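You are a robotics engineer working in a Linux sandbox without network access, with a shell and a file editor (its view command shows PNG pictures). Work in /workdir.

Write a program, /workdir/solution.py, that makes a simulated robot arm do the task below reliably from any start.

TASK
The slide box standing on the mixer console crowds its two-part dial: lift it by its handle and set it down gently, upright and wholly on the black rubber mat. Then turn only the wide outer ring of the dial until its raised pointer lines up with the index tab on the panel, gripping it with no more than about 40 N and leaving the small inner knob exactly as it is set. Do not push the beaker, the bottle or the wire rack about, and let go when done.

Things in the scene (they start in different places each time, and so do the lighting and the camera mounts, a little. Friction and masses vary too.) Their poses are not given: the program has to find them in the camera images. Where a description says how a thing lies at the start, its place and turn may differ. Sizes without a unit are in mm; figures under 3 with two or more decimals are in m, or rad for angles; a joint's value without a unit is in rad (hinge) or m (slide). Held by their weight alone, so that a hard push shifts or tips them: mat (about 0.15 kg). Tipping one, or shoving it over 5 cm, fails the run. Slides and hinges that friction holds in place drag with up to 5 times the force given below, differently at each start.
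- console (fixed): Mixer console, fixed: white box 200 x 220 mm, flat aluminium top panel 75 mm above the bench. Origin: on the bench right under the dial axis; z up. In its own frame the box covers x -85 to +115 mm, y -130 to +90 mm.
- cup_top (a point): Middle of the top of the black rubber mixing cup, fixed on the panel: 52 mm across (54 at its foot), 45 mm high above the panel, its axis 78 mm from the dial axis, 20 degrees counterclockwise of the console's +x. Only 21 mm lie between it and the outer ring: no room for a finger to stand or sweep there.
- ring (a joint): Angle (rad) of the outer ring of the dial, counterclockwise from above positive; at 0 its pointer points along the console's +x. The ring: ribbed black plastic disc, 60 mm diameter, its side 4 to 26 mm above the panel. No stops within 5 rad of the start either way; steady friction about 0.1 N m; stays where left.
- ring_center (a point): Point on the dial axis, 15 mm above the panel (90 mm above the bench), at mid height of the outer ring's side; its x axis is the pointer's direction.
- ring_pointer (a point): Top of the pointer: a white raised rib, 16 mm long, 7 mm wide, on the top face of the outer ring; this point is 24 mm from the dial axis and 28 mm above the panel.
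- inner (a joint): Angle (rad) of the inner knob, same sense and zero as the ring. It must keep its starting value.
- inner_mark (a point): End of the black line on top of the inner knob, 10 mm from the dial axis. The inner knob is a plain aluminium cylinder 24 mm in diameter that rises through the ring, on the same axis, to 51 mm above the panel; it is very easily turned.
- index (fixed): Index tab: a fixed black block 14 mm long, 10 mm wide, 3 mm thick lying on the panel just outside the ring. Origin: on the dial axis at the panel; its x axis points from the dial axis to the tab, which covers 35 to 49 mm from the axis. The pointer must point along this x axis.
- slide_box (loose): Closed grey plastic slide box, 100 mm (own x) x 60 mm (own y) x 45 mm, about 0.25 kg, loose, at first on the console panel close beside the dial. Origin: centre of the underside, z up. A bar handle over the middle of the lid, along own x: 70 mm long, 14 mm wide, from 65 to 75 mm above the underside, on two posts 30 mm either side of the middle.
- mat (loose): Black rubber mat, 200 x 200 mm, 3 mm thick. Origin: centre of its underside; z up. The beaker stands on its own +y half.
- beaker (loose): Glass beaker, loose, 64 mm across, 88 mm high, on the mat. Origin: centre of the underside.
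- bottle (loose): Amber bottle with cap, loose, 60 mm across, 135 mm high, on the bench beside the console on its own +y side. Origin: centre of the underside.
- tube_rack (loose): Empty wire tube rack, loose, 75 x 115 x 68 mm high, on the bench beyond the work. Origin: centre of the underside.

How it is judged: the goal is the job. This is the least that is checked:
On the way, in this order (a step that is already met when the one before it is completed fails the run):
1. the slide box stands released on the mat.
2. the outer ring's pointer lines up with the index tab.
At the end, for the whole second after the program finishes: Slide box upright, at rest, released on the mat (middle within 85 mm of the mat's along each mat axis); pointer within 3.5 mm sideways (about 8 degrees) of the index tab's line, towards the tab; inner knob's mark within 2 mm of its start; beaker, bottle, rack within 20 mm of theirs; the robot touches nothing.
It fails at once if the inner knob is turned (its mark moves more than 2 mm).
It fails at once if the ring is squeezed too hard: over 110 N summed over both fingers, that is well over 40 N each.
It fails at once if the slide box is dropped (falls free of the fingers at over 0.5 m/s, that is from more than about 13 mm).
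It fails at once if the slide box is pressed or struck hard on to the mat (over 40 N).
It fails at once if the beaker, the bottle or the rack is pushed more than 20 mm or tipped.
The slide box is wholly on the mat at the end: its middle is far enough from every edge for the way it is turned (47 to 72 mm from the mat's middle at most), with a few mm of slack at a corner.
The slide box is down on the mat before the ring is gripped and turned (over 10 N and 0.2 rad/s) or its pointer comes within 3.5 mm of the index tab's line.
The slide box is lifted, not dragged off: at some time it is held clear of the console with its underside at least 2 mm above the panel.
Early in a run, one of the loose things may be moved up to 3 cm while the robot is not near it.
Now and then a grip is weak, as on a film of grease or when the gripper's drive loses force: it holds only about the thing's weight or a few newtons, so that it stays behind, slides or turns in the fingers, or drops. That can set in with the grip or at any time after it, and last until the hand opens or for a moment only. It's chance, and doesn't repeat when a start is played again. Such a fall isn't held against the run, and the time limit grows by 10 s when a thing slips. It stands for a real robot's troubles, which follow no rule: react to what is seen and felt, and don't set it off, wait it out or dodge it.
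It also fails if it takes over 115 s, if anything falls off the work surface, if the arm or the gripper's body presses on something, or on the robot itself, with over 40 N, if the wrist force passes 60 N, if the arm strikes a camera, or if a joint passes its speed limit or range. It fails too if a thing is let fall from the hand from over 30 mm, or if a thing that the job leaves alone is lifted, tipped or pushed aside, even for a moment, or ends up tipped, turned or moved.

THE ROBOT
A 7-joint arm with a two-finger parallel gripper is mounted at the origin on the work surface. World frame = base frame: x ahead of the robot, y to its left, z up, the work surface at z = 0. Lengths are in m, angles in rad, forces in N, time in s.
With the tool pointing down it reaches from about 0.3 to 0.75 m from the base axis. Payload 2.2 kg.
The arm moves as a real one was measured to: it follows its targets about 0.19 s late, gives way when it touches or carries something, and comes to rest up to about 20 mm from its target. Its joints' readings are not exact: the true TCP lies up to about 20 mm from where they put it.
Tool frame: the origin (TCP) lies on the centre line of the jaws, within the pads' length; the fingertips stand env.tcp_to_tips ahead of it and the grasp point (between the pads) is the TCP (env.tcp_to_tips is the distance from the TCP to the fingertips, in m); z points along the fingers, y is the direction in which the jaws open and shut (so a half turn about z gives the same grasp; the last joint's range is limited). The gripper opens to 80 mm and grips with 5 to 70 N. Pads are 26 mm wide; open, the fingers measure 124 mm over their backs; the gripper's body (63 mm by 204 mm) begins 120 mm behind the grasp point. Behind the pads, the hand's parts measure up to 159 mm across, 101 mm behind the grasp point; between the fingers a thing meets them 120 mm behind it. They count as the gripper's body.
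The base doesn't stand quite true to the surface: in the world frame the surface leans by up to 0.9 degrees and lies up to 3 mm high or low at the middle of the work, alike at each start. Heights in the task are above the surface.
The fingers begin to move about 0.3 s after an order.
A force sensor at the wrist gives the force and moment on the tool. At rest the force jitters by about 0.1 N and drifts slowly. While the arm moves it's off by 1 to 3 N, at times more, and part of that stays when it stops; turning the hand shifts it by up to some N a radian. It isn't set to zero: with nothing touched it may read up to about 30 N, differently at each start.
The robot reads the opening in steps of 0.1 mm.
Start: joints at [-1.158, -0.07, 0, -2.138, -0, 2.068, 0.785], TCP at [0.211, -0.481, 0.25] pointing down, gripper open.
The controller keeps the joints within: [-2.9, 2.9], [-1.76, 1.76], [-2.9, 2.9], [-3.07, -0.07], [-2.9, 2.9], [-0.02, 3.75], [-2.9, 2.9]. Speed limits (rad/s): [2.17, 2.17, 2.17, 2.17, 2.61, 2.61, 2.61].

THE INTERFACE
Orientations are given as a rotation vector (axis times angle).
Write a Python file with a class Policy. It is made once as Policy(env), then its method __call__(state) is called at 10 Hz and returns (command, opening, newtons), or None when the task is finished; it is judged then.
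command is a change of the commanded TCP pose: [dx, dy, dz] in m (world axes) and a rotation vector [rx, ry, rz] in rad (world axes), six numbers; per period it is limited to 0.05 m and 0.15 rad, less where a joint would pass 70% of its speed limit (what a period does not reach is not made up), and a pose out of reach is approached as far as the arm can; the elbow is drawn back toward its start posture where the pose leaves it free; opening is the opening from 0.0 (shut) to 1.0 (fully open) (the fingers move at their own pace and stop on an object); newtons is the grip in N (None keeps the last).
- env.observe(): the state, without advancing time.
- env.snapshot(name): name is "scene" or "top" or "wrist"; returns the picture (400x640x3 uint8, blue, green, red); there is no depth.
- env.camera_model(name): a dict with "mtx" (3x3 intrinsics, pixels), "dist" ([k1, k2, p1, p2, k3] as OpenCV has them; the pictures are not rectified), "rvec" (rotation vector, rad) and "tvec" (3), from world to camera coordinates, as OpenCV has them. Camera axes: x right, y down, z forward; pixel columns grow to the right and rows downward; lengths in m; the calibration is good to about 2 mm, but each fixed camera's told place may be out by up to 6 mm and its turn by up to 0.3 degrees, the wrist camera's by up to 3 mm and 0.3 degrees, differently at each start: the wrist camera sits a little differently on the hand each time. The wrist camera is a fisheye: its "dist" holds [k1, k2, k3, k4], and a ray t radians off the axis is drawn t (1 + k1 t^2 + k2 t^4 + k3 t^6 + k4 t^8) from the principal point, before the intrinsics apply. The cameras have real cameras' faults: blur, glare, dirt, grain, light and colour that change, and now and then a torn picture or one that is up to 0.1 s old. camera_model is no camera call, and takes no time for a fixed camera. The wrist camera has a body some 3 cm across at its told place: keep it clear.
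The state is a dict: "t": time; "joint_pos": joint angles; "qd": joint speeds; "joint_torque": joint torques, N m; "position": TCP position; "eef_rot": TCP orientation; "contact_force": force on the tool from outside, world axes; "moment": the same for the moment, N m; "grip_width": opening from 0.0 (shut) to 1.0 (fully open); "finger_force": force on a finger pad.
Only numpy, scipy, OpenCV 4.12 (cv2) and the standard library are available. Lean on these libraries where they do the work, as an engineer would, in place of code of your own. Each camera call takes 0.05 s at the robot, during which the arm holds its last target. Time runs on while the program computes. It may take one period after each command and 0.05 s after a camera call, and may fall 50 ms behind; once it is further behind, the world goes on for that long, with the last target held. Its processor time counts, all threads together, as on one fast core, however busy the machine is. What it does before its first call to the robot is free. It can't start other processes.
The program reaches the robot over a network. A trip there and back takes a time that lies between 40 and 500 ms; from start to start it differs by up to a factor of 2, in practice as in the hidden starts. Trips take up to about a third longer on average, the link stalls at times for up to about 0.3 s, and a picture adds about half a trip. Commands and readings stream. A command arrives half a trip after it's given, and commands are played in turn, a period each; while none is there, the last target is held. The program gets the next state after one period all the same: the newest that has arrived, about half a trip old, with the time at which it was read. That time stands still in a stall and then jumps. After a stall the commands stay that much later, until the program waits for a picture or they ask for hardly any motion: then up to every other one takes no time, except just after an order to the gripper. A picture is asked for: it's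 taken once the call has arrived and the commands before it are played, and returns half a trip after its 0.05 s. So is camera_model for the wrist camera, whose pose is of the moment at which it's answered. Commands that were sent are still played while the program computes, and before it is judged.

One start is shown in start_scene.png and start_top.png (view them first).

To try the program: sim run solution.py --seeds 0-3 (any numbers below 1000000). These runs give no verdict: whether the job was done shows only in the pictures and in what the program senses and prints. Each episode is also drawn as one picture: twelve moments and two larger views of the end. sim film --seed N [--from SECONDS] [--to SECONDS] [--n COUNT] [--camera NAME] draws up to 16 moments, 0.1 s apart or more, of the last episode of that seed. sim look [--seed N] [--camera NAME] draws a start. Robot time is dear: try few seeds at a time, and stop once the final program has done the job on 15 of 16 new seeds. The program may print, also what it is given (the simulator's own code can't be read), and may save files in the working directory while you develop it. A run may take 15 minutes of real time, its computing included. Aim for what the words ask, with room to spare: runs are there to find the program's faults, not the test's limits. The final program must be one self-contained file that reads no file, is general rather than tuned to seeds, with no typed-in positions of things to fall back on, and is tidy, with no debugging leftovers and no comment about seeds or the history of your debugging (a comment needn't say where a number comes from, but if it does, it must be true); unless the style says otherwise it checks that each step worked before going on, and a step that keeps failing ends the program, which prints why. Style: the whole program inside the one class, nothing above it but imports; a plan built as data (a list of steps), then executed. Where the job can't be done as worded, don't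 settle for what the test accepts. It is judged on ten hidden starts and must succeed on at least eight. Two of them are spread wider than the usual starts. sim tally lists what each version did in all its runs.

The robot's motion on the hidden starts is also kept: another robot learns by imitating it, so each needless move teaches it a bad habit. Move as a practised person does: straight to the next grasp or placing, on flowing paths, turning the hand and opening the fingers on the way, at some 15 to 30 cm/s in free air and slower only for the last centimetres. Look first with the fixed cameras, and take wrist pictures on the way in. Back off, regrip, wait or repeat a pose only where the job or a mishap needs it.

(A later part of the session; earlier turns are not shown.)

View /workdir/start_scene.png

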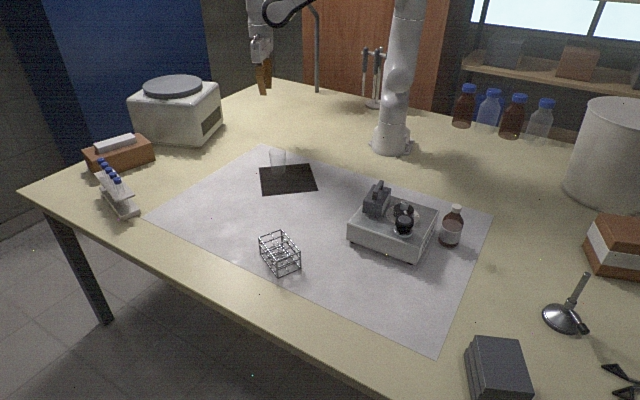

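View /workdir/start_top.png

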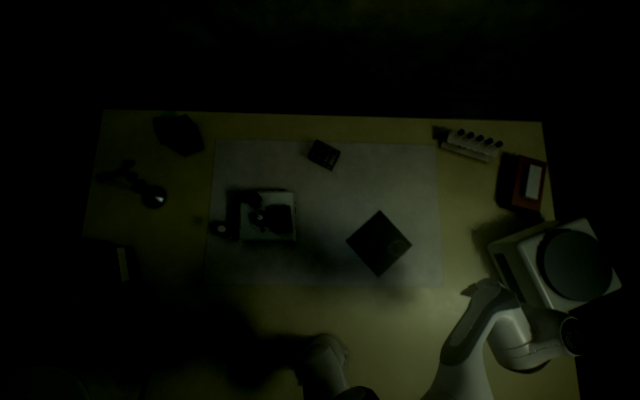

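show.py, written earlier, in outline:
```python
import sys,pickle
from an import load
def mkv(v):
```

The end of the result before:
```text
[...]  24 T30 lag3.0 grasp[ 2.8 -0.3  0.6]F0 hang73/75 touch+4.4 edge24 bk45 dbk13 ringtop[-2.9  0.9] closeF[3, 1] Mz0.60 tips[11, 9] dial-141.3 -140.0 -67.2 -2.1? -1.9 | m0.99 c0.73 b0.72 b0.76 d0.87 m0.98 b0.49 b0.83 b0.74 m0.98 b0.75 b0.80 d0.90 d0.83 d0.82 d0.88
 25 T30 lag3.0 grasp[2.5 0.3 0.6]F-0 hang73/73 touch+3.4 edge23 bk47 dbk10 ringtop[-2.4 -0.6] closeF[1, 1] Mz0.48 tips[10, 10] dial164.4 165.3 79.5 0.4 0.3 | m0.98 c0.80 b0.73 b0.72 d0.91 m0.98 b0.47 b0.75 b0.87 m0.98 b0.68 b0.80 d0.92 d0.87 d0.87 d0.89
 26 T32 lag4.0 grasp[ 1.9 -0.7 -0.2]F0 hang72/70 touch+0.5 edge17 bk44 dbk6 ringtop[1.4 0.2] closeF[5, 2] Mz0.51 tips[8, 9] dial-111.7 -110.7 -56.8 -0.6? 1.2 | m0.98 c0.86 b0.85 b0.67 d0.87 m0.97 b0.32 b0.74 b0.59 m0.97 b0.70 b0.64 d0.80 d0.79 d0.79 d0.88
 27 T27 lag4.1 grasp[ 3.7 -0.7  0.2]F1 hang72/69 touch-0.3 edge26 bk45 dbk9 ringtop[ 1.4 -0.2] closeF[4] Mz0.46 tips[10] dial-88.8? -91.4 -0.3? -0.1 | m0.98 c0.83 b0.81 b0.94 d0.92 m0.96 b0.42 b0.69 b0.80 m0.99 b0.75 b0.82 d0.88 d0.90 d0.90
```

```bash
cd /workdir; cat > fin.py <<'E'
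from show import *
rows=[]
for s in sys.argv[1:]:
    d=load(s); V=d['views']; D=[v for v in V if v['dial']]; r=[]
    for v in (D[1],D[-1]):
        w=mkv(v); C=v['post']['console']; X,Y=np.meshgrid(np.arange(-.06,.06,.0005),np.arange(.06,-.06,-.0005))
        z=np.where(np.hypot(X,Y)<.0125,.126,np.where(np.hypot(X,Y)<.032,.103,.078))
        t=w.sample(w.picture,w.project(P.Model.place(C,X+1j*Y,z))).astype(float); r.append((np.clip(t/np.percentile(t,99),0,1)*255).astype(np.uint8))
    for im in (V[0]['pic'],d['fin'][1]):
        u=mkv(V[0]).project(V[1]['post']['mat'][:3]+[0,0,.03]).astype(int); t=im[u[1]-48:u[1]+48,u[0]-48:u[0]+48].astype(float)
        r.append(cv2.resize((np.clip(t/np.percentile(t,99),0,1)*255).astype(np.uint8),(240,240),interpolation=cv2.INTER_CUBIC))
    cv2.putText(r[0],s,(3,20),0,.7,(0,0,255),2); rows.append(np.hstack(r))
n=(len(rows)+1)//2; rows+=[rows[0]*0]*(2*n-len(rows))
cv2.imwrite('v.png',np.hstack([np.vstack(rows[:n]),np.vstack(rows[n:])]))
E
python3 fin.py 20 21 22 23 24 25 26 27; cat solution.py | head -c 29000
```

View /workdir/v.png

```text
import numpy as np
import cv2
from scipy import fft
from scipy.optimize import least_squares
from scipy.spatial.transform import Rotation


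class Policy:
    """Moves the slide box from the console to the mat, then turns the dial's outer ring to the index tab.

    The fixed cameras give the layout. Each grasp and the placing are then measured with the wrist camera,
    in the frame of the arm's own readings, so that the error of those readings drops out.
    A place in the level plane is a complex number, x + iy. A pose is (x, y, z, yaw, lean about x, lean about y).
    """

    PERIOD = 0.1
    PANEL = 0.075                   # height of the console's panel
    MAT = 0.003                     # thickness of the mat
    HOUSING_MIDDLE = 0.015 - 0.02j  # in the console's frame
    CUP_BEARING = np.radians(20)
    BOX_CORNERS = np.array([0.05 + 0.03j, 0.05 - 0.03j, -0.05 + 0.03j, -0.05 - 0.03j])
    HANDLE_GRASP = 0.072            # TCP above the box's underside
    RING_TIPS = 0.011               # fingertips above the panel: over the tab, well down the ring's side
    RING_HOVER = 0.08               # above the ring grasp: clear of the knob, the cup and the bottle
    WIDEST_SWEEP = np.radians(104)  # the most that the fingers can turn while both stay clear of the cup
    WRIST_GIVE = np.radians(2.8)    # how far the ring trails the hand's target while it is turned
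    ALIGNED = np.radians(4)
    BOX_GRIP, RING_GRIP = 40.0, 32.0
    JAW_SPAN, HANDLE_OPENING = 0.08, 0.6
    HAND_ROW = 320                  # the gripper's body fills the wrist picture from this row down
    CRUISE, TURN_RATE = 0.27, 1.1
    TRIM_LIMIT = np.array([0.03, 0.03, 0.03, 0.14, 0.08, 0.08])
    TRIES = 4

    class Setback(Exception):
        """A step did not do what it should."""

    class BoxLost(Setback):
        """The box is no longer where it was thought to be."""

    def __init__(self, env):
        self.env = env
        self.build_models()
        # name, action, when it is needed, the step to take up again if it fails
        self.plan = [
            ("survey", self.survey, None, "survey"),
            ("sight box", self.sight_box, None, "sight box"),
            ("grasp box", self.grasp_box, self.box_off_mat, "sight box"),
            ("carry box", self.carry_box, self.box_off_mat, "grasp box"),
            ("sight mat", self.sight_mat, self.box_off_mat, "sight mat"),
            ("set box down", self.set_box_down, self.box_off_mat, "carry box"),
            ("release box", self.release_box, self.box_off_mat, "sight box"),
            ("sight dial", self.sight_dial, None, "sight dial"),
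            ("straddle ring", self.straddle_ring, self.pointer_off, "sight dial"),
            ("turn ring", self.turn_ring, self.pointer_off, "sight dial"),
            ("withdraw", self.withdraw, None, "withdraw"),
            ("check dial", self.check_dial, None, "straddle ring"),
        ]
        self.commands = self.execute()

    def __call__(self, state):
        self.state = state
        return next(self.commands, None)

    def execute(self):
        self.start_arm()
        names = [step[0] for step in self.plan]
        failures, index = dict.fromkeys(names, 0), 0
        while index < len(self.plan):
            name, action, needed, fallback = self.plan[index]
            try:
                if needed is None or needed():
                    yield from action() or ()
                index += 1
            except self.Setback as setback:
                failures[name] += 1
                print(f"{self.state['t']:.1f} s, {name}: {setback}")
                if failures[name] == self.TRIES:
                    print(f"Giving up: '{name}' keeps failing.")
                    return
                if isinstance(setback, self.BoxLost):
                    self.box_lost, fallback = True, "sight box"
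                index = names.index(fallback)
        print(f"Done after {self.state['t']:.1f} s.")

    # ------------------------------------------------------------------ the box

    def survey(self):
        """Find the console, the box, the mat and the beaker with the fixed cameras."""
        views = self.fixed_views()
        eyes = [view.eye for view in views]
        workspace, level = np.array([0.53, 0.0, 0.0]), (0.01, 0.01, 0, 0.1, 0, 0)
        guesses = self.search(views, self.mat_model, workspace, (0.3, 0.5), 0.006, np.radians(np.arange(-45, 45, 6)))
        mats, mat_fits = self.locate(views, self.mat_model, guesses, level)
        for yaws in (np.arange(-48, 49, 6), np.arange(54, 307, 6)):
            guesses = self.search(views, self.console_model, workspace, (0.25, 0.45), 0.005, np.radians(yaws), 2)
            consoles, fits = self.locate(views, self.console_model, guesses, level)
            if fits.max() > 0.6:
                break
        if fits.max() <= 0.6 or mat_fits.max() < 0.75:
            raise self.Setback("the console or the mat is not to be seen")
        self.console = self.agree(views, eyes, consoles, fits)
        guesses = self.search(views, self.box_model, self.console[:3] + [0, 0, self.PANEL], 0.13, 0.003,
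                              self.console[3] + np.radians(np.arange(-90, 90, 9)))
        boxes, fits = self.locate(views, self.box_model, guesses, (0.003, 0.003, 0, 0.05, 0, 0))
        self.box = np.average(boxes, axis=0, weights=fits + 1e-6)
        self.tab_profiles, self.pointer_profiles = [0.3 * self.tab_profile(views[1])], []
        self.mat = self.agree(views, eyes, mats, mat_fits)
        self.beaker, _ = self.find_beaker(views, 0.072)
        self.registered = self.box_lost = self.box_placed = False

    def sight_box(self):
        """Come over the box and measure it. If it was lost, put the camera over its last place and look all round."""
        self.opening = self.HANDLE_OPENING
        yaw = self.hand_yaw(self.box[3], self.flat(self.box))
        place = self.flat(self.box) - (0.04 * np.exp(1j * yaw) if self.box_lost else 0)
        yield from self.travel(place, self.console[2] + 0.225, yaw)
        view = self.wrist_view()
        if not self.registered:
            self.register(view)
        self.fit_mat(view)
        if self.box_lost:
            pose, fit = self.find_box([view], 0.15, 0.003, np.arange(-90, 90, 6))
        else:
            pose, fit = self.find_box([view], 0.045, 0.002, np.arange(-20, 21, 5))
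        if fit < (0.6 if self.box_lost else 0.54):
            if self.box_lost:
                pose, fit = self.find_box(self.fixed_views(), 0.3, 0.004, np.arange(-90, 90, 10))
                if fit > 0.56 and 0.3 < abs(self.flat(pose)) < 0.75:
                    self.box = pose
            raise self.BoxLost("no upright box is to be seen")
        self.box, self.box_lost = pose, False
        self.box_placed = self.wholly_on_mat()

    def register(self, view):
        """Shift the layout to where the arm's readings put it, and take a first reading of the dial."""
        told = self.console
        if not self.fit_dial(view, 0.035):
            raise self.Setback("the dial is not to be seen")
        shift = (self.console - told) * [1, 1, 1, 0, 0, 0]
        self.box, self.mat = self.box + shift, self.mat + shift
        self.turn_left, _ = self.read_dial(view)
        self.registered = True

    def box_off_mat(self):
        return not self.box_placed

    def wholly_on_mat(self):
        corners = self.inside(self.mat, self.outside(self.box, self.BOX_CORNERS))
        return abs(self.box[2] - self.mat[2]) < 0.02 and max(abs(corners.real).max(), abs(corners.imag).max()) < 0.097

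    def grasp_box(self):
        place = self.flat(self.box)
        yield from self.descend(place, self.box[2] + self.HANDLE_GRASP, self.hand_yaw(self.box[3], place), 0.12)
        yield from self.close_on(0.014, self.BOX_GRIP)
        self.hang = self.measured()[2] - self.box[2]
        self.grasp_height = self.aim[2]

    def expect_box(self):
        """Check that the handle is between the fingers, and note where it last was."""
        if self.gap() < 0.006:
            raise self.BoxLost("the box has slipped out of the fingers")
        self.box = self.measured() - [0, 0, self.hang, 0, 0, 0]

    def choose_spot(self):
        """The place and yaw for the box that leave most room to the mat's edges and the beaker, in easy reach."""
        steps = np.arange(-0.06, 0.061, 0.004)
        spots = (steps[:, None] + 1j * steps)[..., None]
        turns = np.radians(np.arange(-90, 91, 3))
        heading = np.exp(1j * (self.aim[3] + turns - self.mat[3]))
        cos, sin = abs(heading.real), abs(heading.imag)
        to_edge = 0.1 - np.maximum(abs(spots.real) + 0.05 * cos + 0.03 * sin, abs(spots.imag) + 0.05 * sin + 0.03 * cos)
        beaker = (self.beaker - spots) / heading
        to_beaker = np.hypot(np.maximum(abs(beaker.real) - 0.05, 0), np.maximum(abs(beaker.imag) - 0.03, 0)) - 0.032
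        places = self.outside(self.mat, spots)
        merit = (np.minimum(to_edge, 0.6 * to_beaker) - 0.005 * abs(turns) - 0.02 * abs(places - self.flat(self.aim))
                 - 0.3 * np.maximum(abs(abs(places) - 0.52) - 0.18, 0) + self.wrist_allows(self.aim[3] + turns, places))
        i, j, k = np.unravel_index(merit.argmax(), merit.shape)
        return places[i, j, 0], self.aim[3] + turns[k]

    def carry_box(self):
        """Lift the box and bring it over the mat, above the beaker and, on that side, the dial and the bottle."""
        place, yaw = self.choose_spot()
        start, end = self.inside(self.console, np.array([self.flat(self.aim), place]))
        underside = self.console[2] + (0.17 if start.imag > -0.06 or end.imag > -0.1 else 0.125)
        pick = self.flat(self.aim)

        def weak_at_lift_off():
            self.expect_box()
            return (self.state["finger_force"] < 0.6 * self.BOX_GRIP and abs(self.flat(self.aim) - pick) < 0.01
                    and self.aim[2] < self.grasp_height + 0.018)

        yield from self.travel(place, underside + self.hang, yaw, watch=weak_at_lift_off)
        if weak_at_lift_off():
            yield from self.glide((None, self.grasp_height, None, 0.1, 0))
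            yield from self.open_to(self.HANDLE_OPENING / 2)
            self.rebase()
            self.box[2] = self.grasp_height - self.HANDLE_GRASP
            raise self.Setback("the grip has gone weak")

    def sight_mat(self):
        """Measure how the box hangs, and the mat and the beaker, which may have been moved."""
        view = self.wrist_view()
        self.expect_box()
        guesses = [self.box - [0, 0, slid, 0, 0, 0] for slid in (0, 0.007, 0.014)]
        (box,), (fit,) = self.locate([view], self.box_model, guesses, (0.004, 0.004, 0.004, 0.02, 0.015, 0.015))
        if fit > 0.55:
            self.box = box
            self.hang = max(self.hang, self.aim[2] - box[2] - 0.002)
        view.block(self.Model.place(self.box, np.tile(self.BOX_CORNERS, 2), np.repeat([0, 0.045], 4)))
        if not self.fit_mat(view):
            raise self.Setback("the mat is not to be seen")

    def set_box_down(self):
        """Lower the box briskly to just above the mat, then slowly until the mat takes its weight."""
        place, yaw = self.choose_spot()
        touch = self.height_on(self.mat, place, self.MAT) + self.hang

        def landed():
            self.expect_box()
            if self.measured()[2] > touch + 0.022:
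                self.expect_free()
                return False
            return self.force()[2] > 4.5

        yield from self.descend(place, touch + 0.008, yaw, 0.16, sag=0.003, watch=landed)
        while not landed():
            if self.aim[2] < touch - 0.025:
                raise self.Setback("the box does not meet the mat")
            self.aim[2] -= 0.002 if self.aim[2] > touch - 0.004 else 0.001
            yield self.command()

    def release_box(self):
        """Stop pressing, let go, and see that the box stands wholly on the mat."""
        self.aim[2] = self.measured()[2] - 0.002
        yield from self.open_to(self.HANDLE_OPENING)
        view = self.wrist_view()
        guesses = self.search([view], self.box_model, np.r_[self.aim[:2], self.mat[2] + self.MAT], 0.025, 0.002,
                              self.aim[3] + np.radians([-6, 0, 6]), 2)
        (pose,), (fit,) = self.locate([view], self.box_model, guesses, (0.005, 0.005, 0.004, 0.1, 0, 0))
        if fit < 0.45:
            raise self.BoxLost("the box is not to be seen standing between the fingers")
        self.box = pose
        self.box_placed = self.wholly_on_mat()
        if not self.box_placed:
            raise self.Setback("the box is not wholly on the mat")

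    # ------------------------------------------------------------------ the dial

    def pointer_off(self):
        return abs(self.turn_left) > self.ALIGNED

    def ring_grasp(self):
        """The place and height of the TCP when it grips the ring."""
        point = self.Model.place(self.console, np.array(0j), self.PANEL + self.RING_TIPS + self.env.tcp_to_tips)
        return self.flat(point), point[2]

    def next_stroke(self):
        """The hand yaw at which to grip the ring and the sweep from there, in the arc that the cup leaves free."""
        sweep = self.turn_left / max(np.ceil(abs(self.turn_left) / self.WIDEST_SWEEP), 1)
        arc = max(abs(sweep), np.radians(80))
        first = self.hand_yaw(self.console[3] + self.CUP_BEARING - arc / 2, self.flat(self.console), arc)
        return np.clip(self.aim[3], first + max(-sweep, 0), first + arc - max(sweep, 0)), sweep

    def look_at_dial(self, reach):
        """Measure the dial and the turn that is left; False if it cannot be read from here."""
        view = self.wrist_view()
        if not self.fit_dial(view, reach):
            return False
        turn, clear = self.read_dial(view)
        if clear:
            self.turn_left = turn
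        return clear

    def sight_dial(self):
        place, height = self.ring_grasp()

        def open_when_clear():
            if self.aim[2] > height:
                self.opening = 1.0

        yield from self.travel(place, height + self.RING_HOVER, self.next_stroke()[0], watch=open_when_clear)
        if not self.look_at_dial(0.015):
            yield from self.withdraw()
            if not self.look_at_dial(0.03):
                raise self.Setback("the dial cannot be read")

    def straddle_ring(self):
        yield from self.descend(*self.ring_grasp(), self.next_stroke()[0], 0.09)

    def twist(self, angle):
        """Turn the gripped ring about the hand's own axis."""
        self.rebase()
        yaw = self.aim[3] + angle
        self.retrim(np.r_[self.trim[:3], np.sign(angle) * self.WRIST_GIVE, self.trim[4:]])
        yield from self.glide((None, None, yaw, 1.0, 0), keep_lean=True)
        yield from self.hold(0.3)
        self.turn_left -= angle
        self.pointer_profiles = []

    def turn_ring(self):
        """Turn the ring in as few strokes as the cup allows, and set the last degrees by eye before letting go."""
        place = self.ring_grasp()[0]
        for _ in range(5):
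            yaw, sweep = self.next_stroke()
            if abs(yaw - self.aim[3]) > 0.1:
                yield from self.glide((place, self.ring_grasp()[1], yaw, 0.05, 0), servo=True, watch=self.expect_free)
            yield from self.arrive(0.005)
            yield from self.close_on(0.06, self.RING_GRIP)
            place = self.flat(self.measured())
            yield from self.twist(sweep)
            self.look_at_dial(0.008)
            if 0.6 * self.ALIGNED < abs(self.turn_left) < 2 * self.ALIGNED:
                yield from self.twist(self.turn_left)
            yield from self.open_to(1.0)
            if not self.pointer_off():
                return
            self.rebase()
        raise self.Setback("the ring does not follow the fingers")

    def withdraw(self):
        """Rise from the dial and draw back, so that the camera looks down on it past the knob."""
        place, height = self.ring_grasp()
        back = place - 0.05 * np.exp(1j * self.aim[3])
        yield from self.glide((None, height + self.RING_HOVER, None, 0.18, 0), (back, None, None, 0.15, 0.35))
        yield from self.hold(0.2)

    def check_dial(self):
        self.pointer_profiles = []
        if not any(self.look_at_dial(0.02) for _ in range(3)):
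            print("The dial cannot be read from above; going by the last reading and the hand's turn since.")
        if self.pointer_off():
            raise self.Setback(f"the pointer is {abs(np.degrees(self.turn_left)):.0f} degrees off the tab")

    # ------------------------------------------------------------------ geometry

    @staticmethod
    def wrap(angle, period=2 * np.pi):
        return (angle + period / 2) % period - period / 2

    @staticmethod
    def flat(pose):
        return complex(pose[0], pose[1])

    def inside(self, pose, place):
        """A place of the world in a thing's own frame."""
        return (place - self.flat(pose)) * np.exp(-1j * pose[3])

    def outside(self, pose, place):
        """A place of a thing's own frame in the world."""
        return self.flat(pose) + place * np.exp(1j * pose[3])

    def height_on(self, pose, place, level):
        """The world height, at a place, of a level of a thing that may lean."""
        return self.Model.place(pose, self.inside(pose, place), level)[2]

    @staticmethod
    def wrist_allows(yaw, place):
        """Whether the last joint can give the hand this yaw at this place."""
        return (-2.0 < yaw - np.angle(place)) & (yaw - np.angle(place) < 3.5)

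    def hand_yaw(self, yaw, place, arc=0.0):
        """Of the yaws that give the same grasp, the nearest that can be held all through an arc that begins there."""
        options = self.aim[3] + self.wrap(yaw + arc / 2 - self.aim[3], np.pi) - arc / 2 + np.pi * np.array([0, -1, 1])
        return options[np.argmax(self.wrist_allows(options, place) & self.wrist_allows(options + arc, place))]

    # ------------------------------------------------------------------ motion

    def gap(self):
        return self.state["grip_width"] * self.JAW_SPAN

    def force(self):
        return self.state["contact_force"] - self.force_zero

    def measured(self):
        """The hand's pose as read; its yaw is that of the tool's x axis."""
        x_axis, _, z_axis = Rotation.from_rotvec(self.state["eef_rot"]).as_matrix().T
        yaw = np.arctan2(x_axis[1], x_axis[0])
        return np.r_[self.state["position"], self.aim[3] + self.wrap(yaw - self.aim[3]), z_axis[1], -z_axis[0]]

    def start_arm(self):
        """Take over from the start pose, and find the wrist camera's place on the hand."""
        self.aim = np.zeros(6)
        self.aim = self.measured()      # where the hand should be
        self.trim = np.zeros(6)         # added to the aim to make up for the arm's friction and sag
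        self.history = [(self.aim.copy(), self.aim.copy())] * 16    # each period's aim and target, newest last
        self.lag = 5.0                  # periods from a command until it shows in the readings
        self.opening, self.grip = 1.0, self.BOX_GRIP
        self.wrist_lens = self.env.camera_model("wrist")
        turn = Rotation.from_rotvec(self.state["eef_rot"]).as_matrix()
        rotation = Rotation.from_rotvec(self.wrist_lens["rvec"]).as_matrix()
        self.wrist_turn = rotation @ turn
        self.wrist_offset = turn.T @ (-rotation.T @ self.wrist_lens["tvec"] - self.state["position"])

    def rebase(self):
        """With the arm at rest: take where it is as the aim, leaving the target as it is.

        A shortfall beyond what friction explains is motion that the controller dropped, and is written off.
        """
        self.aim = self.measured()
        self.trim = np.clip(self.history[-1][1] - self.aim, -self.TRIM_LIMIT / 2, self.TRIM_LIMIT / 2)
        self.history = [(self.aim.copy(), self.aim + self.trim)] * len(self.history)

    def retrim(self, trim):
        """Change the trim without a jump of the target: the next glide takes up the difference."""
        self.aim, self.trim = self.aim + self.trim - trim, trim

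    def command(self, servo=False):
        """One period's command towards the aim. With servo, trim each number of the pose whose aim has been steady."""
        aims, targets = (np.array(column[::-1]) for column in zip(*self.history))
        now, due = self.measured(), round(self.lag)
        if np.linalg.norm(targets[due, :2] - targets[due + 1, :2]) > 0.015:
            self.lag += 0.3 * (min(np.linalg.norm(targets[:, :2] - now[:2], axis=1).argmin(), 11) - self.lag)
        if servo:
            steady = np.ptp(aims[max(due - 2, 0):due + 3], axis=0) < [0.002, 0.002, 0.002, 0.01, 0.01, 0.01]
            self.trim = np.clip(self.trim + 0.25 * steady * (targets[due] - now - self.trim), -self.TRIM_LIMIT, self.TRIM_LIMIT)
        step = self.aim + self.trim - targets[0]
        step /= max(1.0, np.linalg.norm(step[:3]) / 0.045, np.linalg.norm(step[3:]) / 0.14)
        old, new = (Rotation.from_rotvec([p[4], p[5], 0]) * Rotation.from_euler("z", p[3]) for p in (targets[0], targets[0] + step))
        self.history = self.history[1:] + [(self.aim.copy(), targets[0] + step)]
        return np.r_[step[:3], (new * old.inv()).as_rotvec()], self.opening, self.grip

    def hold(self, seconds, servo=False, until=lambda: False):
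        """Keep the aim for so long, or until the condition is met; returns whether it was."""
        for _ in range(round(seconds / self.PERIOD)):
            if until():
                return True
            yield self.command(servo)
        return until()

    def glide(self, *legs, servo=False, keep_lean=False, watch=lambda: False):
        """Follow straight legs that flow into one another, bringing the hand upright; stop early if watch says so.

        A leg is (place, height, yaw, speed, overlap); None keeps a value, and overlap is the share of the
        leg before it that is still to run when it begins.
        """
        start = goal = self.aim.copy()
        parts, begin, duration = [], 0.0, 0.0
        for place, height, yaw, speed, overlap in legs:
            place = self.flat(goal) if place is None else place
            after = np.r_[place.real, place.imag, goal[2] if height is None else height,
                          goal[3] if yaw is None else yaw, goal[4:] * keep_lean]
            change = after - goal
            wrist_turn = change[3] - np.angle(place / self.flat(goal))
            running = max(np.linalg.norm(change[:3]) / speed, max(abs(change[3]), abs(wrist_turn)) / self.TURN_RATE, 0.05)
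            ramp = min(0.55, 0.75 * np.sqrt(running))
            begin += duration * (1 - overlap)
            duration = max(running, ramp) + ramp
            parts.append((change, begin, duration, ramp))
            goal = after
        end = max(begin + duration for _, begin, duration, _ in parts)
        for t in np.arange(1, np.ceil(end / self.PERIOD) + 1) * self.PERIOD:
            if watch():
                return
            self.aim = start + sum(change * self.progress(t - begin, duration, ramp) for change, begin, duration, ramp in parts)
            yield self.command(servo)

    @staticmethod
    def progress(t, duration, ramp):
        """The share of a leg that is done at time t, with a speed that rises and falls smoothly."""
        def run_up(time):
            time = max(time, 0.0)
            return time / 2 - ramp / (2 * np.pi) * np.sin(np.pi * time / ramp) if time < ramp else time - ramp / 2
        return (run_up(t) - run_up(t - duration + ramp)) / (duration - ramp)

    def travel(self, place, height, yaw, watch=lambda: False):
        """Rise clear, then cross to a place at that height, turning on the way, and settle there."""
        self.retrim(np.array([0, 0, 0.003, 0, 0, 0]))
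        overlap = 0.4 if height - self.aim[2] > 0.02 else 1.0
        yield from self.glide((None, height, None, 0.2, 0), (place, None, yaw, self.CRUISE, overlap), watch=watch)
        yield from self.hold(0.3, until=watch)

    def descend(self, place, height, yaw, speed, sag=0.0, watch=None):
        """From rest in free air, line up with a place and go straight down to it."""
        self.force_zero = self.state["contact_force"].copy()
        # On the way down, friction leaves the hand a little nearer the base than its target, and pitched.
        outward = place / abs(place)
        self.retrim(np.array([0.003 * outward.real, 0.003 * outward.imag, sag, 0, 0.014 * outward.imag, -0.014 * outward.real]))
        far = abs(place - self.flat(self.aim)) > 0.025 or abs(yaw - self.aim[3]) > 0.3
        yield from self.glide((place, None, yaw, 0.15, 0), (None, height, None, speed, 0.4 if far else 0.9),
                              servo=True, watch=watch or self.expect_free)

    def expect_free(self):
        if np.linalg.norm(self.force()) > 12:
            raise self.Setback("the hand met something on its way")

    def arrive(self, tolerance):
        """Wait until the readings show the hand at its aim, touching nothing."""
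        def there():
            self.expect_free()
            error = self.measured() - self.aim
            return abs(error[:3]).max() < tolerance and abs(error[3]) < 0.1
        if not (yield from self.hold(2.5, True, there)):
            raise self.Setback("the hand does not reach its place")

    def close_on(self, width, newtons):
        """Close the fingers and check that they hold something of this width firmly."""
        self.opening, self.grip = 0.0, newtons
        firm = yield from self.hold(2.2, until=lambda: self.state["finger_force"] > 0.8 * newtons)
        if not (firm and -0.007 < self.gap() - width < 0.004):
            reason = f"the fingers closed to {self.gap() * 1000:.0f} mm with {self.state['finger_force']:.0f} N"
            yield from self.open_to(min(1.0, (width + 0.034) / self.JAW_SPAN))
            raise self.Setback(reason)

    def open_to(self, opening):
        """Open the fingers and wait until they have let go."""
        free = min(self.gap() + 0.006, opening * self.JAW_SPAN - 0.002)
        self.opening = opening
        if not (yield from self.hold(2.5, until=lambda: self.gap() > free)):
            raise self.Setback("the fingers did not open")

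    # ------------------------------------------------------------------ vision

    class Shape:
        """A convex level outline: points along it with their outward normals, as complex numbers."""

        def __init__(self, points, normals):
            self.points, self.normals = np.array(points), np.array(normals)
            self.faces, first = np.unique(self.normals.round(6), return_index=True)
            self.offsets = (self.points[first] * self.faces.conj()).real

        @classmethod
        def rect(cls, length, width, middle=0.0, spacing=0.004):
            points, normals = [], []
            for normal, depth, side in ((1, length, width), (1j, width, length),
                                        (-1, length, width), (-1j, width, length)):
                count = max(2, round(side / spacing))
                along = ((np.arange(count) + 0.5) / count - 0.5) * side
                points += list(middle + normal * (depth / 2 + 1j * along))
                normals += [complex(normal)] * count
            return cls(points, normals)

        @classmethod
        def circle(cls, radius, middle=0.0, count=36):
            normals = np.exp(2j * np.pi * np.arange(count) / count)
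            return cls(middle + radius * normals, normals)

    class Model:
        """What a camera sees of a thing.

        outlines: (shape, height, shade, weight, side); shade is 1 if the inside is the darker, -1 if it
        is the lighter and 0 if it may be either; side is the part of it that shows: "all", "near" the
        camera, "far" from it or the "flanks" between. solids: (shape, bottom, top), prisms that hide what is behind them.
        """

        def __init__(self, outlines, solids=()):
            self.solids = solids
            self.xy = np.concatenate([o[0].points for o in outlines])
            self.normal = np.concatenate([o[0].normals for o in outlines])
            counts = [len(o[0].points) for o in outlines]
            self.z, self.shade, self.weight = np.repeat([o[1:4] for o in outlines], counts, axis=0).T
            limits = {"all": (-2, 2), "near": (0, 2), "far": (-2, 0), "flanks": (-0.15, 0.15)}
            self.facing = np.repeat([limits[o[4]] for o in outlines], counts, axis=0).T

        @staticmethod
        def place(pose, xy, z):
            """World coordinates of points given in the thing's own frame."""
            turned = xy * np.exp(1j * pose[3])
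            local = np.stack(np.broadcast_arrays(turned.real, turned.imag, z), axis=-1)
            return local @ Rotation.from_rotvec([pose[4], pose[5], 0]).as_matrix().T + pose[:3]

        @staticmethod
        def local(pose, point):
            return complex(*(poin
```

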